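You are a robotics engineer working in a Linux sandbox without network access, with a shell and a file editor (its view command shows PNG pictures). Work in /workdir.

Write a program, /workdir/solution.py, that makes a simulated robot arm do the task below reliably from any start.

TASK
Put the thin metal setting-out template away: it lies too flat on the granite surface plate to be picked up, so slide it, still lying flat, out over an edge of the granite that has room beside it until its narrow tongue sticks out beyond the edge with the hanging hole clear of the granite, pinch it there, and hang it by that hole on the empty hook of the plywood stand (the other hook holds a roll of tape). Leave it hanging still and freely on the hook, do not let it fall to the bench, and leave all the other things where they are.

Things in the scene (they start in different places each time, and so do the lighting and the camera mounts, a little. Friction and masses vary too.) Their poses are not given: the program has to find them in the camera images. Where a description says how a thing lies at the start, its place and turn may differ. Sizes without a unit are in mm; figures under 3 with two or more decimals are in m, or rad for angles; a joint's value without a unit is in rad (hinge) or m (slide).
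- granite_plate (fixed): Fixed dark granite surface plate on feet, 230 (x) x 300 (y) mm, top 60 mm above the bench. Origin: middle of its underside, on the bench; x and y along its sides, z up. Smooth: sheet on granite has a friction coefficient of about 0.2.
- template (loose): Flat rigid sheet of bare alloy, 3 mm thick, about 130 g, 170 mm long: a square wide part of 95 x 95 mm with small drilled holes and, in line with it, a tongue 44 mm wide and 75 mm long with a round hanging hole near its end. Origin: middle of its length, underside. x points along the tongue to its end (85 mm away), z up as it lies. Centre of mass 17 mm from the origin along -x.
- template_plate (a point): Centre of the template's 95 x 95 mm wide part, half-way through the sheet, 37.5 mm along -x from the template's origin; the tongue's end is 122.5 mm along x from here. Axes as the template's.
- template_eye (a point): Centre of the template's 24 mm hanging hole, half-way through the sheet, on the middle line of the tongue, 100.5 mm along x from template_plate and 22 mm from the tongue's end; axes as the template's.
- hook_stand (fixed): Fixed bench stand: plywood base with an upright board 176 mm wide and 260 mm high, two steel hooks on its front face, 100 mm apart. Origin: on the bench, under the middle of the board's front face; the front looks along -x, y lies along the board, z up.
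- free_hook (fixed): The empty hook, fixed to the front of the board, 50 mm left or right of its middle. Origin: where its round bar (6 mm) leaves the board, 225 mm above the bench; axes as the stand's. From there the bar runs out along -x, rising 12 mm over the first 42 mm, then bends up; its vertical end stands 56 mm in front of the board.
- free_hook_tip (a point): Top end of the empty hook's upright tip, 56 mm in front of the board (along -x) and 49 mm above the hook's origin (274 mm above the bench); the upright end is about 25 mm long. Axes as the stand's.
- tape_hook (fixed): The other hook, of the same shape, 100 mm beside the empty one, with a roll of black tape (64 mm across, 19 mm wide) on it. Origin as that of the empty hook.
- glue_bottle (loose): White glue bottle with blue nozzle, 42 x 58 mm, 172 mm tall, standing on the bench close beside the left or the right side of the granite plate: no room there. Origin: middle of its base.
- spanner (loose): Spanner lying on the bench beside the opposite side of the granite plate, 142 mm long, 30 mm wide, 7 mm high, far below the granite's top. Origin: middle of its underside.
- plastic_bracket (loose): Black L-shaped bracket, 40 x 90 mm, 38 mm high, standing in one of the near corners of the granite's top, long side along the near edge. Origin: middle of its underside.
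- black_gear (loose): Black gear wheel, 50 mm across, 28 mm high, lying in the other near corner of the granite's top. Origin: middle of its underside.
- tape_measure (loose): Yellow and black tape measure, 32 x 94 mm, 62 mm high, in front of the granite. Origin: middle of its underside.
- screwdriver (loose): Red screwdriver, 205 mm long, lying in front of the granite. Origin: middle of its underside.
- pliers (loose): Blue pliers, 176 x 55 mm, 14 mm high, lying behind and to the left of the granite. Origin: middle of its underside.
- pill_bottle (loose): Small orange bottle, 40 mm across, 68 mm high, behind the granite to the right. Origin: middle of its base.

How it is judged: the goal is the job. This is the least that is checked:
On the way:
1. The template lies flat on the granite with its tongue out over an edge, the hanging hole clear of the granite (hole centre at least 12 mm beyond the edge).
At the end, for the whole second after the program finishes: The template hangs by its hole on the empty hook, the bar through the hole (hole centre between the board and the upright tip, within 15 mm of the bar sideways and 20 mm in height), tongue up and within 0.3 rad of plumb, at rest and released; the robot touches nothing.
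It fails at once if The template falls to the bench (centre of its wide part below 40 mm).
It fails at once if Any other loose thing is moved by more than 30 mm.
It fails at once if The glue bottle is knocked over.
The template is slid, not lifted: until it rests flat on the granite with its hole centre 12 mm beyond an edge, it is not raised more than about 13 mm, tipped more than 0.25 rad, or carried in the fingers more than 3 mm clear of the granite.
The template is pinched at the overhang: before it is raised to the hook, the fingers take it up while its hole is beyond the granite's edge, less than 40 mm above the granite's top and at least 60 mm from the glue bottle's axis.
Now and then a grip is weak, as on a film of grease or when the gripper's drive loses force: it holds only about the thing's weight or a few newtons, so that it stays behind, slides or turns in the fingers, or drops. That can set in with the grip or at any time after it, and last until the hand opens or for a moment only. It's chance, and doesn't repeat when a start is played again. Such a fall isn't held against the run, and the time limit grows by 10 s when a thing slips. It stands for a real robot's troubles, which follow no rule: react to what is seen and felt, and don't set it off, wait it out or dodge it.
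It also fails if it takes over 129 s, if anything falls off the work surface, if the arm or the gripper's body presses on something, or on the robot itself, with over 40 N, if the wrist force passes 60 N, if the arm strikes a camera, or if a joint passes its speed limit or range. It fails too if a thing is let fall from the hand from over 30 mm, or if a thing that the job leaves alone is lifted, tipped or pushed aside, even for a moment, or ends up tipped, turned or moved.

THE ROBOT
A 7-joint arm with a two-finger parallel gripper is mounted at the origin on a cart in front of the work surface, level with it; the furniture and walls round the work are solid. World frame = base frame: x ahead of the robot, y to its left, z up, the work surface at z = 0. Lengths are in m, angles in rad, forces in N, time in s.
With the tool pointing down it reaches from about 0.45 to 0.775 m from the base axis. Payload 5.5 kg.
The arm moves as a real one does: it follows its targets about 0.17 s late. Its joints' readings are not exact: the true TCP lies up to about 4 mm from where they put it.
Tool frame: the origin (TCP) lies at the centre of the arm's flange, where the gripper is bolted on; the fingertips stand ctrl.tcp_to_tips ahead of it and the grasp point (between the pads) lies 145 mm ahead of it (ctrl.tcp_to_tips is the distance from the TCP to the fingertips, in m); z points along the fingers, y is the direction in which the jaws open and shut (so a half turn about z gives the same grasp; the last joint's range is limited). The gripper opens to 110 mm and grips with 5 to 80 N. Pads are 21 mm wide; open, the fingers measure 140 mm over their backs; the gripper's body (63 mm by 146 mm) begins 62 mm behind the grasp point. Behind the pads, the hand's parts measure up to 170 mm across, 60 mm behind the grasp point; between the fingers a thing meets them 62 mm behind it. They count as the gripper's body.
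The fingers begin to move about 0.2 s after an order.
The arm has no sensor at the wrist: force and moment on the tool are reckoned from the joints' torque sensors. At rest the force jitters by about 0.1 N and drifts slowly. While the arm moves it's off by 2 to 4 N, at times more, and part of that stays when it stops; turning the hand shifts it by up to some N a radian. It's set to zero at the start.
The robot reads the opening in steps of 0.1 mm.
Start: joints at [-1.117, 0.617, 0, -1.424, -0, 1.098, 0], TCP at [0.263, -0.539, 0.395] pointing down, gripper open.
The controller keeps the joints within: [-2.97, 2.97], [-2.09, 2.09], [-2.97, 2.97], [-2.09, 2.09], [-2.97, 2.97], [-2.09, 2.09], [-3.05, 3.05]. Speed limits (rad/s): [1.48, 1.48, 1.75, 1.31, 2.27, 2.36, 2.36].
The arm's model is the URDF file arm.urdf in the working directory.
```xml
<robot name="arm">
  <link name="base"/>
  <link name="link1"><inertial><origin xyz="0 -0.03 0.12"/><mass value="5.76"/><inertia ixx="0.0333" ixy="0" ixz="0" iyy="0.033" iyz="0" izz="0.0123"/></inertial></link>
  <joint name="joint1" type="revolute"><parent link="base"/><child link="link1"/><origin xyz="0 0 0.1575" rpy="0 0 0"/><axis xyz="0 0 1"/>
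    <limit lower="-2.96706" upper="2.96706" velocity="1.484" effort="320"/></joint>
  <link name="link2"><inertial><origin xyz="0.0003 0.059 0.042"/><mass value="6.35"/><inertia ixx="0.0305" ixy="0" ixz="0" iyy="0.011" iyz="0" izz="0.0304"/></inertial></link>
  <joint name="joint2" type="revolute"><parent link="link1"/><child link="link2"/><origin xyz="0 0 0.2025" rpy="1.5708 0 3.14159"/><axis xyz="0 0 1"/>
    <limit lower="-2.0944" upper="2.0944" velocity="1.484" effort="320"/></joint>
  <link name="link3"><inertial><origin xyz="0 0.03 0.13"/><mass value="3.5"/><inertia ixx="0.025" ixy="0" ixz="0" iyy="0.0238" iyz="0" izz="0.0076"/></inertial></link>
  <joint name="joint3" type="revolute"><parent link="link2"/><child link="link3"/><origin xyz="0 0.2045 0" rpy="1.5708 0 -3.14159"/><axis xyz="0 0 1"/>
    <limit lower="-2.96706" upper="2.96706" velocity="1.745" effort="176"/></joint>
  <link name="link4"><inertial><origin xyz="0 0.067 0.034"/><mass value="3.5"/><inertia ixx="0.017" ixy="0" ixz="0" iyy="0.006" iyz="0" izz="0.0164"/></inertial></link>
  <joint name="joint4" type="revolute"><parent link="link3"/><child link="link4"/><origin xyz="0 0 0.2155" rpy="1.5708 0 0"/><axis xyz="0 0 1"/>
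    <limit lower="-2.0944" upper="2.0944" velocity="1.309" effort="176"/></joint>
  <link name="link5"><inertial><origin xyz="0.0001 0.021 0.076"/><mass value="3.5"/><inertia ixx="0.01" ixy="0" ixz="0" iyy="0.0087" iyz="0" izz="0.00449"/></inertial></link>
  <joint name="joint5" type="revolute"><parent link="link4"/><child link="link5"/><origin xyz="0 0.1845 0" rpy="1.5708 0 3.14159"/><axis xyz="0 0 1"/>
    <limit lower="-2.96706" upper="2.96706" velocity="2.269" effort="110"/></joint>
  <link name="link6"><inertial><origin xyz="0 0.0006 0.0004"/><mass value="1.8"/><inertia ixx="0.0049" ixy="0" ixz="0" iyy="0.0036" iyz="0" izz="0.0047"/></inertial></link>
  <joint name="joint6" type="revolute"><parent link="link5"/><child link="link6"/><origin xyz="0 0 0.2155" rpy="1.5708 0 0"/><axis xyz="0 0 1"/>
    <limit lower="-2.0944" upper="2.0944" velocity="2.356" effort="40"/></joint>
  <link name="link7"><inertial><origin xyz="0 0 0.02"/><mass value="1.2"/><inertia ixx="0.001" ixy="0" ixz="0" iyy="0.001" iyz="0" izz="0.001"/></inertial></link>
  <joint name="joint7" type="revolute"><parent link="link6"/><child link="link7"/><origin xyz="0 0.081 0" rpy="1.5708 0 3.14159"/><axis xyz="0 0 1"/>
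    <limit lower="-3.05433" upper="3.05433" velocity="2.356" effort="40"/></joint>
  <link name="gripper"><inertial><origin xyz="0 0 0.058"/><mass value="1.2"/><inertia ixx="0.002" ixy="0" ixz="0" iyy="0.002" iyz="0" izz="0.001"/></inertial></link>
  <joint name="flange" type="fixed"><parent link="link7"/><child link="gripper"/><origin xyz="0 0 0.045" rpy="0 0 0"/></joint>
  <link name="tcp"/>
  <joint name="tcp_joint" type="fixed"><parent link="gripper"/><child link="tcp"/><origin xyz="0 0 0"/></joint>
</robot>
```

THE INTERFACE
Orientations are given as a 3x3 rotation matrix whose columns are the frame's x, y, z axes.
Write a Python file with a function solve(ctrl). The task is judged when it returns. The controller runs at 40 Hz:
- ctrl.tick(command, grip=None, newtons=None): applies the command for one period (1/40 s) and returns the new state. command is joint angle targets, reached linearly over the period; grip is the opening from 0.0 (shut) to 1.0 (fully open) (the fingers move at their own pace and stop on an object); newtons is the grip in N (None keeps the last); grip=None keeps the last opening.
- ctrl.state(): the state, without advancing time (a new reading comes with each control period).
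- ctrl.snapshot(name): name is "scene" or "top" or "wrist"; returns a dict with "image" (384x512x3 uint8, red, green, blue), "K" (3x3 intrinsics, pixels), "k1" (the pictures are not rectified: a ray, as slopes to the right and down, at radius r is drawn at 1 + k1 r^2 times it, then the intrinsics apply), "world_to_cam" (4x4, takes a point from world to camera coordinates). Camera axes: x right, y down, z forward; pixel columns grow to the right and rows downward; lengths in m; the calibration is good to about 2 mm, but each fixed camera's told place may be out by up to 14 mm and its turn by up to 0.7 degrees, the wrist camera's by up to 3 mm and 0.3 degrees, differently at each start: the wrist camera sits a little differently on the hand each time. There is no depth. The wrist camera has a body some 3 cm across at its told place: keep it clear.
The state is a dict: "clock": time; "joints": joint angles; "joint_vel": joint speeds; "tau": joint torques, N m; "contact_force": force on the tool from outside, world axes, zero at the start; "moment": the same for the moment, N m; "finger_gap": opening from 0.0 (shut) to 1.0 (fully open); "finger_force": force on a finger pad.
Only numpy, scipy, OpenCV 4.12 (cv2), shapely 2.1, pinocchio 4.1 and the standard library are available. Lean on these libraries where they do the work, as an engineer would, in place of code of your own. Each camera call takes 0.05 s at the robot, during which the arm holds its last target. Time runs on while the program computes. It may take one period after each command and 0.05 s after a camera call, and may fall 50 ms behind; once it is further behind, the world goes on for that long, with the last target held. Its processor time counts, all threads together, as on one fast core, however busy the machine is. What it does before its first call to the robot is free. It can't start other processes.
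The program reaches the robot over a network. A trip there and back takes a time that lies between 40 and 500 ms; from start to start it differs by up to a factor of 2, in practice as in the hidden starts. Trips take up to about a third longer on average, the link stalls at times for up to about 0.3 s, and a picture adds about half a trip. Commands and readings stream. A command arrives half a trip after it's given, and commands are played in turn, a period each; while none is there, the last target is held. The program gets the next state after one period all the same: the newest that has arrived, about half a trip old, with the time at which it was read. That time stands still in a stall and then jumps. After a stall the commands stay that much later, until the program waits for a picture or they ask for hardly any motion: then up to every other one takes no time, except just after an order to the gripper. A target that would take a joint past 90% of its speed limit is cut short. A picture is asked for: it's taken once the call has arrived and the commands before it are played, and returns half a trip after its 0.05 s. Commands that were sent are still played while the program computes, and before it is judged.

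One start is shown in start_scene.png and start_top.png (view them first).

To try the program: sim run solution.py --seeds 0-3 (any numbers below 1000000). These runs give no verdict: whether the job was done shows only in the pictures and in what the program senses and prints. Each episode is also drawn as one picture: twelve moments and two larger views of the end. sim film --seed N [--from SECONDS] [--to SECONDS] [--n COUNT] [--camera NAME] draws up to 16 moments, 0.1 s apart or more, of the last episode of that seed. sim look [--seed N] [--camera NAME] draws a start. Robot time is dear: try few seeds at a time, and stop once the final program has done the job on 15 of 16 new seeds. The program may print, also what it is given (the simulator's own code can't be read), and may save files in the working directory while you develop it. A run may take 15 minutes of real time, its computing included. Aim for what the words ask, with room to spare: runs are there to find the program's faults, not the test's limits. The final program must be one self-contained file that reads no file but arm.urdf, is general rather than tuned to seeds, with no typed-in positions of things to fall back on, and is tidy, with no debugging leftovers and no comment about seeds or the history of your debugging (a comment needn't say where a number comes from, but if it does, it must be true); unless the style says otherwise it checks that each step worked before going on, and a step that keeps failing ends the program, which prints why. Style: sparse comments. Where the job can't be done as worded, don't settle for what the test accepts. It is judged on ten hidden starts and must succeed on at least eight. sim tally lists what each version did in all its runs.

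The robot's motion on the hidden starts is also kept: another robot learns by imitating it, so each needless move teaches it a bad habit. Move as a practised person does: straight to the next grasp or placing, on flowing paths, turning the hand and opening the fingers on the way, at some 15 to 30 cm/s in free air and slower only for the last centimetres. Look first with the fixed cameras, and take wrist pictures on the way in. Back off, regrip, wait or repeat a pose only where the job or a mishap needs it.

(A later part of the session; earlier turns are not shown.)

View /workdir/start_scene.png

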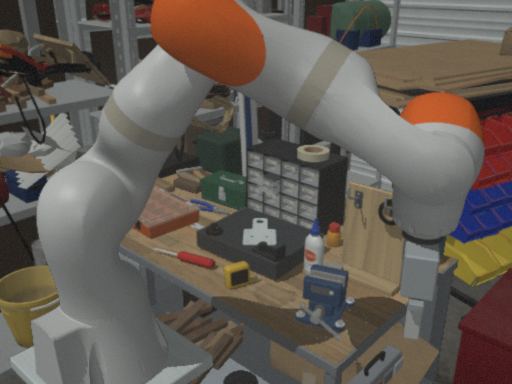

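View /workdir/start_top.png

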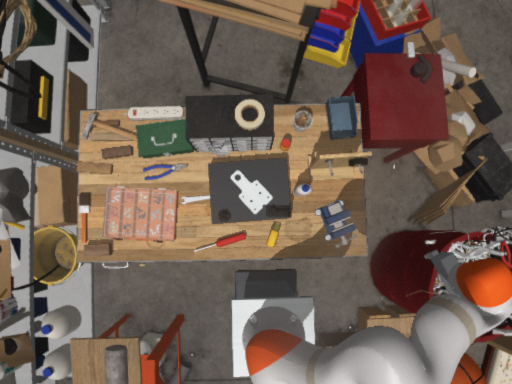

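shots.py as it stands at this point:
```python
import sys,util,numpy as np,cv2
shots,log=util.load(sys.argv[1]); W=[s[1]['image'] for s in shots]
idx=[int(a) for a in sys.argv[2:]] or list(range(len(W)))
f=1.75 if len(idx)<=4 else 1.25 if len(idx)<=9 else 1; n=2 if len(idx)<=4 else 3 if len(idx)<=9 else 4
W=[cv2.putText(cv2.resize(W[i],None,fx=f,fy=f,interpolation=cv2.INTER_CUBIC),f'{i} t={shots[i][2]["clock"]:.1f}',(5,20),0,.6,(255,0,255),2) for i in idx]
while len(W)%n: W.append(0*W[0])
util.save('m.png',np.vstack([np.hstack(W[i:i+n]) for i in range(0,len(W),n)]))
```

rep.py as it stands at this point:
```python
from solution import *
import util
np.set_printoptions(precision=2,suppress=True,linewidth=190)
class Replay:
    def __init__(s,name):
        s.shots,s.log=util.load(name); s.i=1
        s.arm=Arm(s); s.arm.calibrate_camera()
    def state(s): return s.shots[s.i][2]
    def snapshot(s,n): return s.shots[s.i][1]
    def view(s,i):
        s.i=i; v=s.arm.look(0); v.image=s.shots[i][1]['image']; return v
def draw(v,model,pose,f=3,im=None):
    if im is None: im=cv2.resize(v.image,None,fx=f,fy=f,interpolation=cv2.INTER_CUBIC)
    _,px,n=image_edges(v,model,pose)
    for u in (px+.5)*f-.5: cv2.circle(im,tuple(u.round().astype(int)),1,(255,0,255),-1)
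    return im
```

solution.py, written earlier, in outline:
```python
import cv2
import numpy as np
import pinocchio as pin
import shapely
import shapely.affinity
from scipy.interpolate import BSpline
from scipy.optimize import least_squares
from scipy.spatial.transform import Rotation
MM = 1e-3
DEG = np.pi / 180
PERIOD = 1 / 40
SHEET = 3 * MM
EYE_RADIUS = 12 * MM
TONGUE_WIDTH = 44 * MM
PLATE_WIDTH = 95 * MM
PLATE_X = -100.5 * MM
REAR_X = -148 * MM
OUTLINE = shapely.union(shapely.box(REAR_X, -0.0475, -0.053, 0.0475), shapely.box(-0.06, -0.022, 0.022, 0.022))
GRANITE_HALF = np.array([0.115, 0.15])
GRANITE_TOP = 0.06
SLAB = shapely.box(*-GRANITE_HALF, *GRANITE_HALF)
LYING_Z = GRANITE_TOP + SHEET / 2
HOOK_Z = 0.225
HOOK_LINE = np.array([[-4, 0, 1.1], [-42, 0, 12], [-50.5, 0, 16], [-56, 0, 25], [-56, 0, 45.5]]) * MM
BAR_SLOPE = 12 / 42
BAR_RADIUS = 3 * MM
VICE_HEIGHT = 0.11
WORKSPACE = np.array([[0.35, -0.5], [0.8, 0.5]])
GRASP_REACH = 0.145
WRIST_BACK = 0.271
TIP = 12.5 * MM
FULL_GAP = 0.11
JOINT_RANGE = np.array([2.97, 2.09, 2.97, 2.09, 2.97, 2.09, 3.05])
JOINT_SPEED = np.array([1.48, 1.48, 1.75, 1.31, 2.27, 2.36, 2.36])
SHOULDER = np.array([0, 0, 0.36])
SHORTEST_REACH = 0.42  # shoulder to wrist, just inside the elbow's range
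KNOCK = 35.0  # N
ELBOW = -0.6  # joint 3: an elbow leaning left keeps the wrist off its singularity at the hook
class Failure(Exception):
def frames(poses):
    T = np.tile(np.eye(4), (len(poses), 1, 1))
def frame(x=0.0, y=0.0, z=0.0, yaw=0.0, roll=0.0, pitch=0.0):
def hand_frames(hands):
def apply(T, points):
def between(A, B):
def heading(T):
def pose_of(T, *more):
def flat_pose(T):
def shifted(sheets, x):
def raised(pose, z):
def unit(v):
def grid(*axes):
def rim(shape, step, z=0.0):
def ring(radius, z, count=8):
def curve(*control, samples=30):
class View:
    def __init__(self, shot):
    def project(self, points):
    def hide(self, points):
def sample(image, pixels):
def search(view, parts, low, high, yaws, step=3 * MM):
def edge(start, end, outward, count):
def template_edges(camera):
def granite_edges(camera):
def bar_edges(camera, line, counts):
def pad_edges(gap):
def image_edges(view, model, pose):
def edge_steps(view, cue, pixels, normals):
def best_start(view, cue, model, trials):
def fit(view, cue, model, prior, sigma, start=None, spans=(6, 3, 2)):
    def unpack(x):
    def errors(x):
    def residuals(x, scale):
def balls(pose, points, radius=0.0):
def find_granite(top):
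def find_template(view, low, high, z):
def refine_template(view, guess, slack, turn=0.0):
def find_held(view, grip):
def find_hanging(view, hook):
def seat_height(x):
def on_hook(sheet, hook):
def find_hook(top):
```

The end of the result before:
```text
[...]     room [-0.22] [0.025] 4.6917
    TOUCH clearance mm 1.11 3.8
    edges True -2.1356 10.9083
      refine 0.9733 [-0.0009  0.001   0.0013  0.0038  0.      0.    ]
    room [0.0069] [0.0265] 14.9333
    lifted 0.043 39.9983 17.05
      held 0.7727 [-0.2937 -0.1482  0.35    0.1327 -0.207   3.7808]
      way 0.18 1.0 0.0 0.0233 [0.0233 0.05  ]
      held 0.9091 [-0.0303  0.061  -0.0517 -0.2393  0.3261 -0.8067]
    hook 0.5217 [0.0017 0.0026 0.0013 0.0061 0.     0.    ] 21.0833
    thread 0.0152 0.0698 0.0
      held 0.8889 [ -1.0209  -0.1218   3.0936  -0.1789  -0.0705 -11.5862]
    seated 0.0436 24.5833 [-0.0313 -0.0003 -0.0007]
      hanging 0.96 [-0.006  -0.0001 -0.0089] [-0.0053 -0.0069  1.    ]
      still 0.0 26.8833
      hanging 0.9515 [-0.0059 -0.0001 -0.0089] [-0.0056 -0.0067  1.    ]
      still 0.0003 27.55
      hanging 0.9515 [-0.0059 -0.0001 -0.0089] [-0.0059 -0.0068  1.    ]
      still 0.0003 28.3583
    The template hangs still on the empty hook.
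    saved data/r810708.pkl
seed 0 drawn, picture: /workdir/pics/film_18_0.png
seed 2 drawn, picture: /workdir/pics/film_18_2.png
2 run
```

```bash
cd /workdir; sim film --seed 0 --from 21.0 --to 24.0 --n 16 --camera scene; python shots.py data/r810708.pkl 4 5 6 7; cat > flog.py <<'E'
import sys,util,numpy as np
from solution import *
np.set_printoptions(precision=1,suppress=True,linewidth=190)
shots,log=util.load(sys.argv[1]); a,b,st=map(float,sys.argv[2:5]); k=Kinematics(); last=-9
for q,kw,s in log:
    if a<=s['clock']<=b and s['clock']>=last+st-1e-3:
        last=s['clock']; h=pose_of(k.hand(s['joints'])@frame(pitch=np.pi))
        print(round(last,2),h[:3]*1e3,h[3:]/DEG,'F',s['contact_force'],'gap',round(s['finger_gap']*110,1),round(s['finger_force'],1))
E
python flog.py data/r756164.pkl 20.3 23.5 0.1; echo; python flog.py data/r810708.pkl 21.2 24.7 0.1;  echo; python flog.py data/r756164.pkl 75.2 77.5 0.1
```

View /workdir/m.png

```text
picture: /workdir/pics/part_1_0.png
20.31 [ 496.9 -190.8  312.4] [ 18.1 -12.  -20. ] F [-7.2 -2.6 -3.6] gap 43.0 40.0
20.42 [ 496.9 -190.8  312.4] [ 18.1 -12.  -20. ] F [-7.2 -2.7 -3.5] gap 43.6 12.0
20.52 [ 497.4 -190.9  312.2] [ 18.  -11.9 -20. ] F [-7.7 -2.6 -3.3] gap 43.6 12.0
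20.62 [ 500.1 -192.1  310.8] [ 17.4 -11.1 -20. ] F [-9.  -2.4 -3.1] gap 43.6 12.0
20.73 [ 507.1 -195.   307.1] [ 16.1  -9.2 -19.9] F [-8.9 -2.7 -2.3] gap 43.6 12.0
20.86 [ 517.6 -199.3  300.5] [ 14.1  -6.3 -19.8] F [-9.  -4.  -2.2] gap 43.6 12.0
20.97 [ 526.8 -203.   293.1] [ 12.3  -3.8 -19.7] F [-8.1 -3.8 -3.4] gap 43.6 12.0
21.08 [ 534.2 -205.9  284.6] [ 11.   -1.8 -19.7] F [-8.2 -3.9 -2. ] gap 43.6 12.0
21.2 [ 538.6 -207.6  275.4] [ 10.2  -0.7 -19.7] F [-8.2 -3.4 -1.9] gap 43.6 12.0
21.32 [ 540.4 -208.2  267.7] [  9.9  -0.2 -19.7] F [-8.4 -2.6 -1.8] gap 43.6 12.0
21.43 [ 540.9 -208.4  262.3] [  9.8  -0.  -19.9] F [-7.7 -2.3 -1.6] gap 43.6 12.0
21.54 [ 541.2 -208.4  257.2] [  9.8  -0.  -20.3] F [-7.7 -2.4 -2.2] gap 43.6 12.0
21.65 [ 541.5 -208.3  252.4] [  9.8   0.  -20.9] F [-7.5 -2.6 -2.8] gap 43.6 12.0
21.76 [ 541.9 -208.2  247.5] [  9.8   0.  -21.8] F [-7.  -2.  -2.6] gap 43.6 12.0
21.86 [ 542.6 -207.9  243.1] [  9.9   0.1 -23.2] F [-7.3 -2.9 -2.4] gap 43.6 12.0
21.98 [ 544.1 -207.3  237.9] [ 10.    0.2 -25.6] F [-8.1 -2.8 -2.3] gap 43.6 12.0
22.09 [ 546.1 -206.4  233. ] [ 10.3   0.3 -29. ] F [-7.9 -3.  -2.6] gap 43.6 12.0
22.2 [ 548.4 -205.5  228.7] [ 10.6   0.5 -32.6] F [-7.8 -3.1 -3.7] gap 43.6 12.0
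22.3 [ 550.7 -204.8  225.1] [ 11.    0.6 -36.4] F [-7.6 -3.  -3.7] gap 43.6 12.0
22.4 [ 553.3 -204.3  221.9] [ 11.3   0.7 -40.3] F [-7.8 -2.4 -3.8] gap 43.6 12.0
22.51 [ 556.6 -203.8  219.2] [ 11.8   0.8 -44.8] F [-7.  -2.3 -2.4] gap 43.6 12.0
22.62 [ 560.6 -203.7  216.6] [ 12.4   0.7 -49.7] F [-7.3 -3.  -4.2] gap 43.6 12.0
22.74 [ 565.1 -203.7  214.3] [ 13.    0.7 -54.6] F [-6.7 -3.3 -5.1] gap 43.6 12.0
23.42 [ 579.2 -205.4  205.9] [ 14.5  -0.  -68.6] F [-6.2 -4.7  3.9] gap 43.4 12.1

21.21 [ 564.6 -301.5  312. ] [ -0.1   0.  -40. ] F [-1.4  3.  -1.8] gap 43.0 40.0
21.32 [ 564.7 -301.6  312. ] [ -0.1   0.  -40. ] F [-1.3  3.  -1.8] gap 43.0 40.0
21.43 [ 564.7 -301.6  312. ] [ -0.1   0.  -40. ] F [-1.3  3.1 -1.9] gap 43.0 40.0
21.53 [ 564.7 -301.6  312. ] [ -0.1   0.  -40. ] F [-1.5  3.1 -1.8] gap 43.6 12.0
21.63 [ 565.  -301.8  311.9] [ -0.1   0.  -40. ] F [-2.   3.1 -1.4] gap 43.6 12.0
21.73 [ 567.7 -303.5  310.6] [ -0.1   0.  -39.9] F [-3.   3.2 -0.3] gap 43.6 12.0
21.86 [ 575.7 -308.4  306.5] [ -0.   -0.  -39.8] F [-2.1  1.4 -0.7] gap 43.6 12.0
21.98 [ 585.1 -314.1  300.5] [  0.1  -0.  -39.6] F [-1.5  0.6 -0.1] gap 43.6 12.0
22.09 [ 594.2 -319.7  292.6] [  0.2  -0.  -39.4] F [-0.4  0.8 -0.2] gap 43.6 12.0
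22.21 [ 600.8 -323.6  282.7] [  0.2  -0.  -39.3] F [-0.6  2.   0.4] gap 43.6 12.0
22.32 [ 603.7 -325.3  274.6] [  0.3   0.  -39.3] F [-0.7  1.4  0.2] gap 43.6 12.0
22.43 [ 604.8 -325.9  268.3] [  0.3   0.  -39.3] F [-0.7  0.6 -0. ] gap 43.6 12.0
22.53 [ 605.2 -326.1  263.1] [  0.3   0.  -39.6] F [-1.   0.3  0. ] gap 43.6 12.0
22.63 [ 605.4 -326.1  258.4] [  0.3   0.  -39.9] F [-1.4  0.1 -0.1] gap 43.6 12.0
22.73 [ 605.6 -326.1  253.9] [  0.3   0.  -40.5] F [-1.2  0.3  0.7] gap 43.6 12.0
22.88 [ 606.3 -325.9  247.6] [  0.3   0.1 -41.9] F [-0.9  0.9  0.7] gap 43.6 12.0
22.98 [ 607.5 -325.5  242.8] [  0.4   0.1 -43.7] F [2.3 1.  2. ] gap 43.6 12.0
23.09 [ 609.1 -325.   238. ] [  0.5   0.2 -46.3] F [1.  1.  2.5] gap 43.6 12.0
23.23 [ 612.  -324.2  231.9] [  0.7   0.4 -50.7] F [-1.6  1.3  1.5] gap 43.6 12.0
23.34 [ 615.  -323.9  227.7] [  0.9   0.5 -54.8] F [-2.9  1.8  0.7] gap 43.6 12.0
23.44 [ 618.1 -323.9  224.6] [  1.    0.6 -58.9] F [-3.4  0.9 -0.1] gap 43.6 12.0
23.56 [ 621.6 -324.5  222. ] [  1.1   0.5 -63.4] F [-3.3  1.3  1.1] gap 43.6 12.0
23.68 [ 626.  -325.1  219.6] [  1.2   0.4 -68.5] F [-3.5  1.4  0.1] gap 43.6 12.0
23.78 [ 629.8 -325.7  217.7] [  1.3   0.3 -72.4] F [-4.5  1.   0.3] gap 43.6 12.0
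23.88 [ 633.6 -326.2  215.9] [  1.5   0.3 -76.1] F [-3.4  0.9  1.5] gap 43.6 12.0
24.6 [ 647.5 -327.3  206.5] [  1.9  -0.  -88.2] F [-2.2  1.2  6. ] gap 43.6 12.0

75.2 [607.  241.2  88.9] [83. -0. 20.] F [ -7.  -11.8   2.7] gap 58.0 0.0
75.31 [607.1 242.2  80.2] [83.  0. 20.] F [ -7.2 -11.6   2.6] gap 58.0 0.0
75.42 [607.1 242.7  73.2] [83.  0. 20.] F [ -7.3 -11.7   2.9] gap 58.0 0.0
75.53 [607.1 242.8  68.1] [83.  0. 20.] F [ -7.1 -11.8   2.3] gap 58.0 0.0
75.63 [607.1 242.9  65.5] [83.  0. 20.] F [ -6.9 -12.    3. ] gap 58.0 0.0
75.73 [607.1 242.9  64.3] [83.  0. 20.] F [ -6.9 -12.1   3.1] gap 58.0 0.0
75.85 [607.1 242.9  63.8] [83.  0. 20.] F [ -6.9 -12.    3.5] gap 58.0 0.0
75.96 [607.1 242.9  63.7] [83.  0. 20.] F [ -7.1 -11.9   4.4] gap 43.0 40.0
76.06 [607.1 242.9  63.6] [83.  0. 20.] F [ -7.4 -12.    4.8] gap 43.0 40.0
76.17 [607.2 242.9  63.6] [83. -0. 20.] F [ -7.  -12.    3.9] gap 43.7 4.2
76.32 [607.2 242.9  63.6] [83. -0. 20.] F [ -7.1 -11.9   3.7] gap 43.8 2.5
76.42 [607.2 242.9  63.6] [83. -0. 20.] F [ -6.9 -11.9   3.2] gap 43.8 2.5
76.53 [607.1 242.9  64.5] [83.  0. 20.] F [ -6.9 -12.    1.5] gap 43.8 2.5
77.22 [607.2 242.9  93.4] [83. -0. 20.] F [ -7.9 -11.6   0.1] gap 0.5 0.0
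77.35 [607.1 242.9  93.5] [83. -0. 20.] F [ -7.8 -11.6   0.2] gap 0.5 0.0
77.47 [607.1 242.9  93.6] [83. -0. 20.] F [ -8.  -11.6   0. ] gap 0.5 0.0
```

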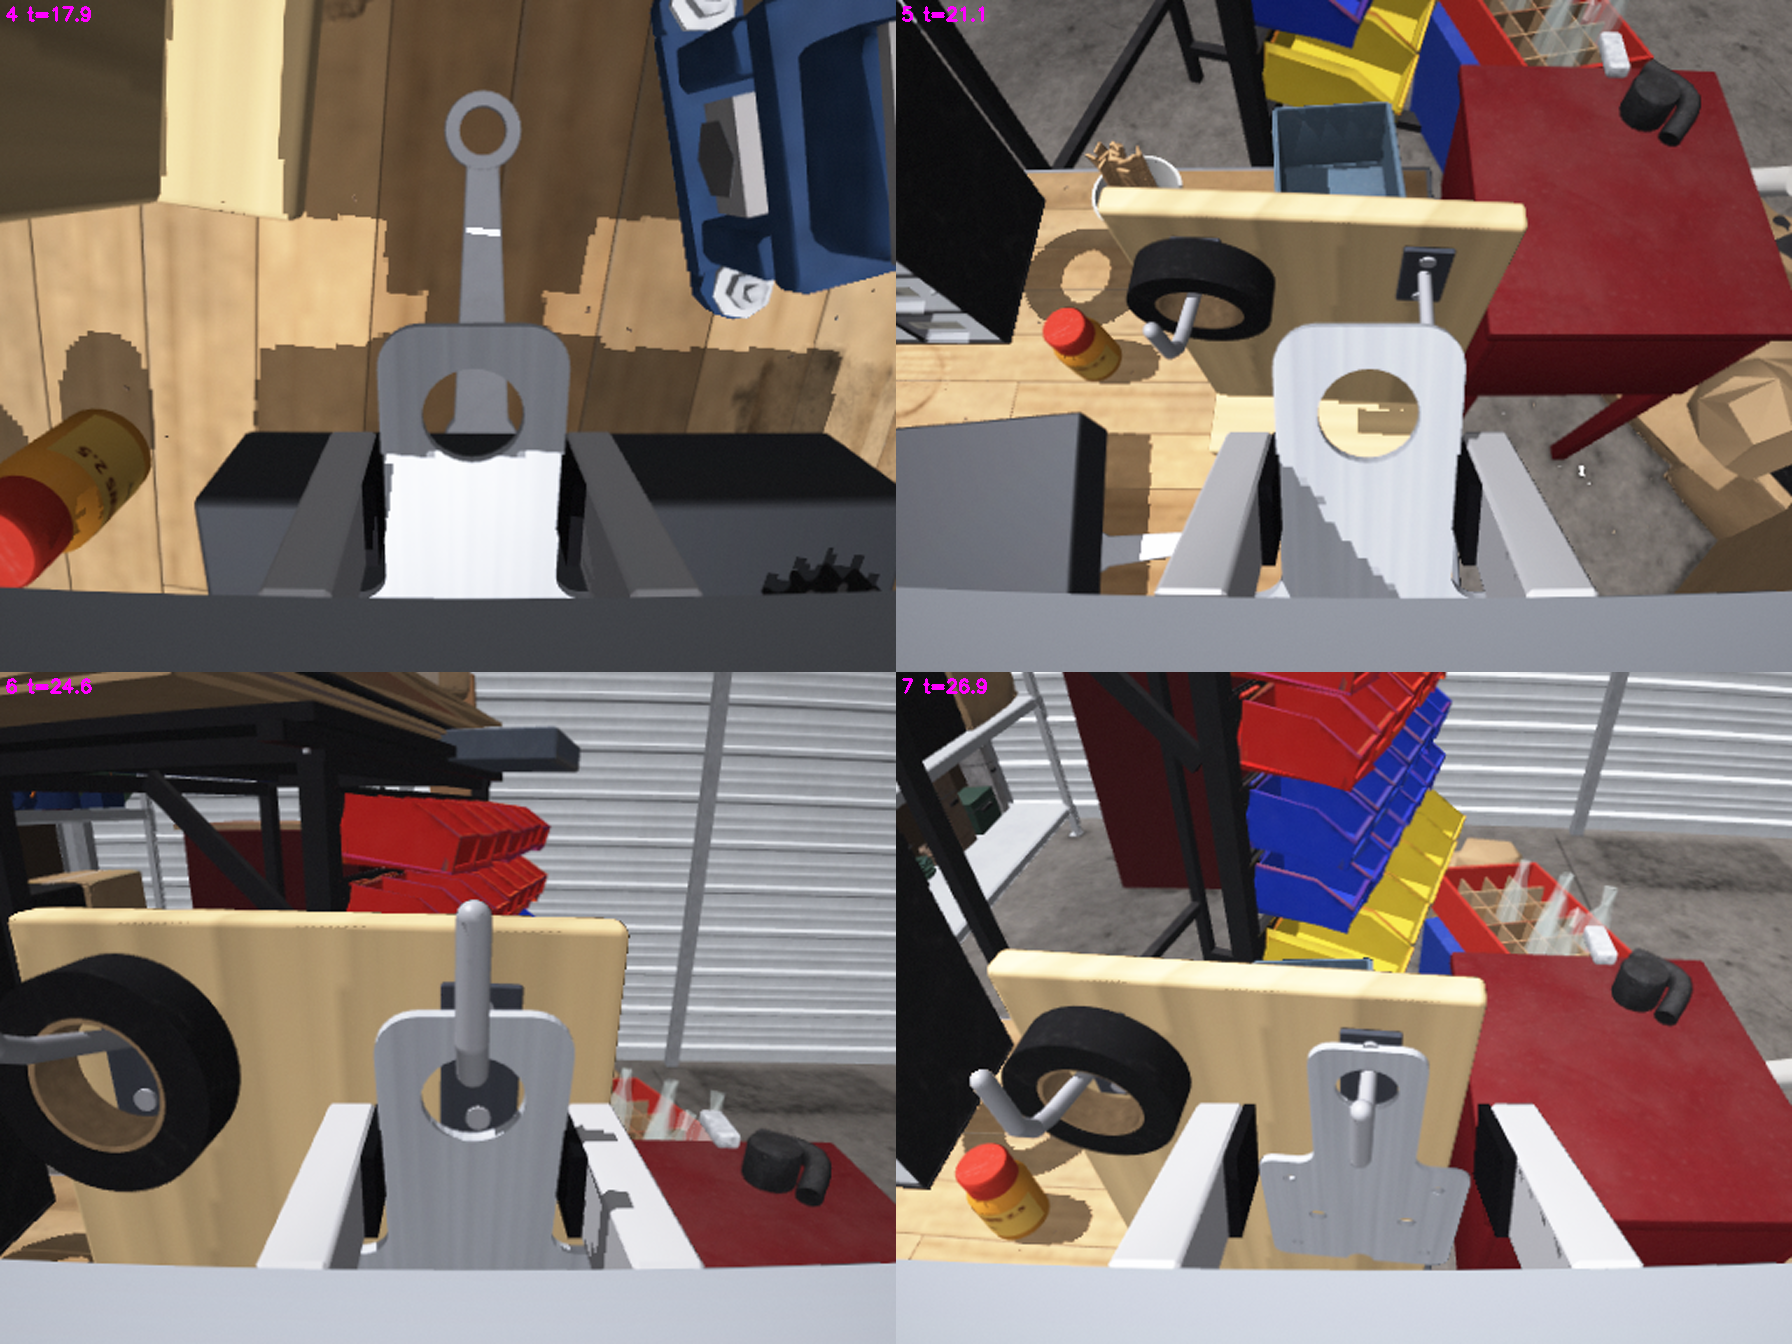

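View /workdir/pics/part_1_0.png

```bash
cd /workdir; python shots.py data/r756164.pkl 4 5 6 7
```

View /workdir/m.png

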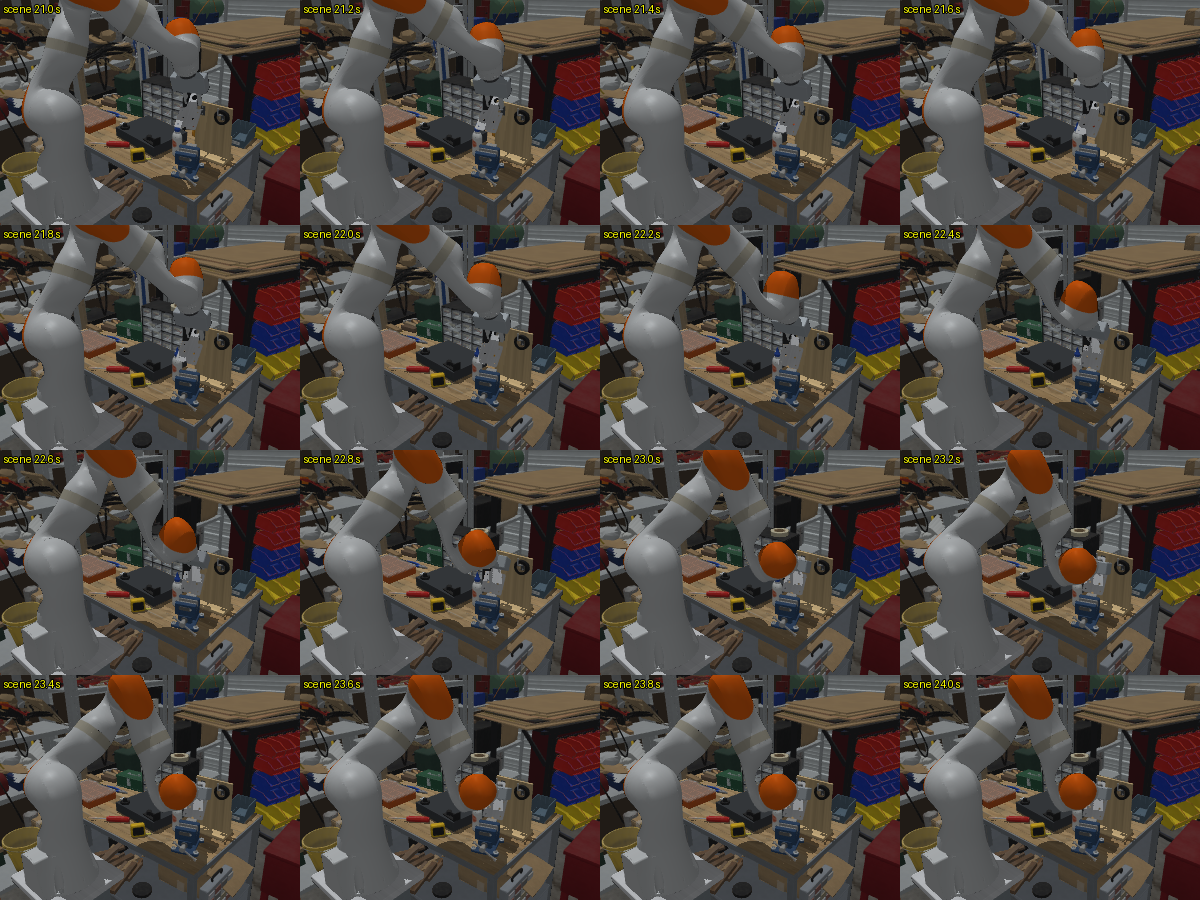

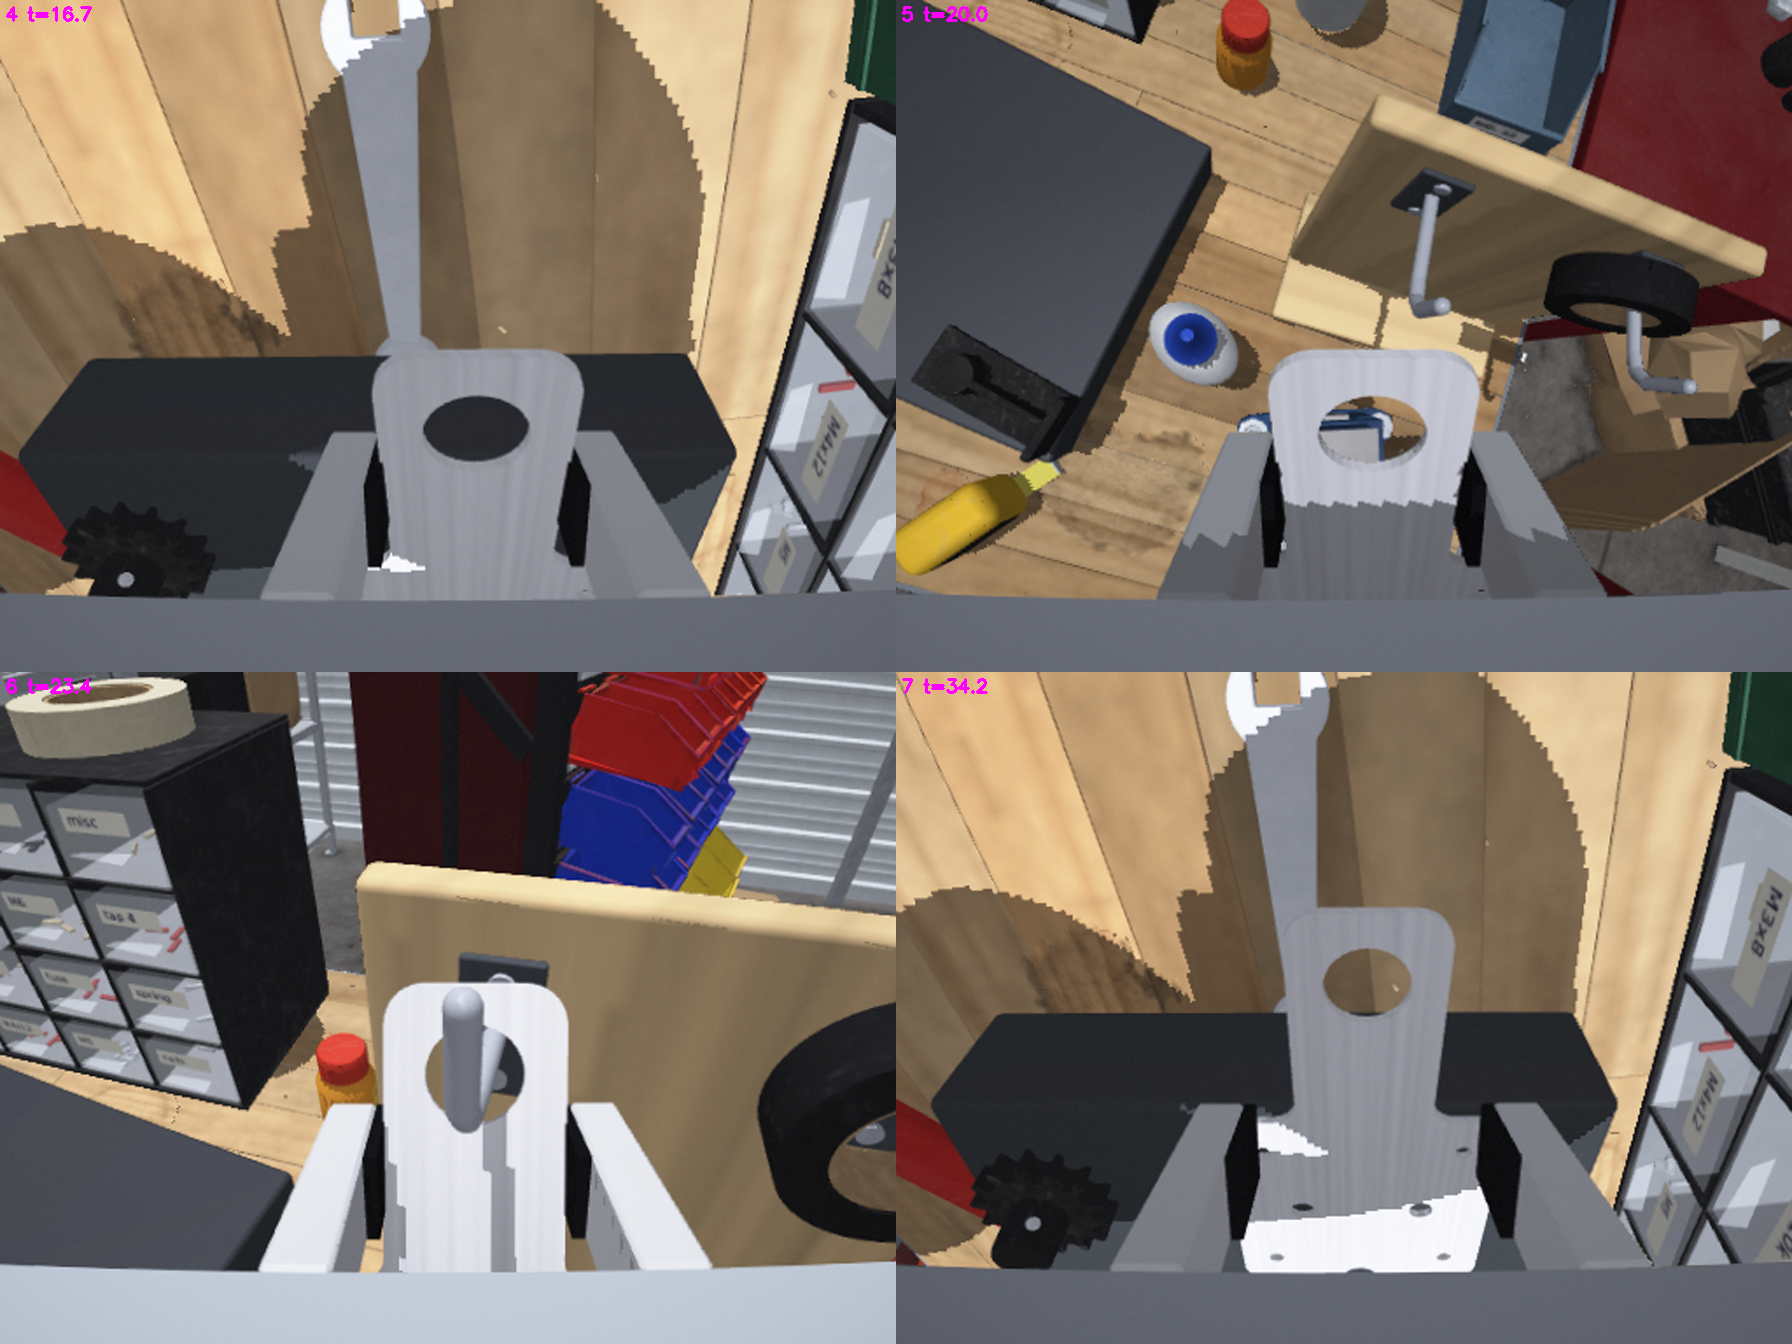

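```bash
cd /workdir; cat > t13.py <<'E'
from rep import *
import pickle
o=util.load('data/ex0.pkl'); r1=Replay('data/r760307.pkl'); r2=Replay('data/r810708.pkl'); r0=Replay('data/r756164.pkl')
V=[]
for j in (5,2,4):
    v=View(o[j]); v.pose=v.pose@np.linalg.inv(r1.arm.mount_told)@r1.arm.mount; v.image=o[j]['image']; V.append(v)
V+= [r2.view(3),r2.view(4),r0.view(5)]
rows=[]
for z in (0.085,0.095,0.105):
    row=[]
    for v in V:
        xs=np.arange(.54,.36,-.0005); ys=np.arange(-.165,-.32,-.0005)
        uv=v.project(grid(xs,ys,[z])).reshape(len(xs),len(ys),2).astype(np.float32); im=cv2.remap(v.image,uv,None,cv2.INTER_CUBIC); im[::40,::2]=255,0,255; im[::2,30::40]=255,0,255; row.append(im)
    rows.append(np.hstack(row))
util.save('m.png',np.vstack(rows))
for r in (r0,r1,r2):
    top=View(r.shots[0][1]); sc=Scene(top); seen=find_template(top,sc.granite[:2,3]-.1,sc.granite[:2,3]+.1,LYING_Z); P=refine_template(r.view(2),seen,.04); sc.correct(frames(flat_pose(P))[0]@np.linalg.inv(seen))
    c=sc.clutter; c=c[(c[:,3]==0.006)&(c[:,0]<.6)]; print((np.array(shapely.MultiPoint(c[:,:2]).convex_hull.exterior.coords)*1e3).round().tolist())
E
python t13.py
```

View /workdir/m.png

```text
  refine 0.9855 [-0.01  0.    0.    0.01  0.    0.  ]
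[[405.0, -294.0], [393.0, -258.0], [392.0, -222.0], [416.0, -210.0], [488.0, -186.0], [488.0, -198.0], [488.0, -222.0], [477.0, -270.0], [465.0, -282.0], [429.0, -294.0], [405.0, -294.0]]
  refine 1.0 [ 0.01 -0.02  0.   -0.    0.    0.  ]
[[442.0, -287.0], [430.0, -287.0], [406.0, -287.0], [382.0, -226.0], [394.0, -215.0], [466.0, -191.0], [490.0, -191.0], [490.0, -215.0], [478.0, -263.0], [466.0, -275.0], [442.0, -287.0]]
  refine 1.0 [-0.01  0.01  0.   -0.    0.    0.  ]
[[421.0, -297.0], [409.0, -297.0], [386.0, -248.0], [386.0, -224.0], [410.0, -213.0], [482.0, -189.0], [494.0, -201.0], [482.0, -249.0], [469.0, -273.0], [457.0, -285.0], [421.0, -297.0]]
```

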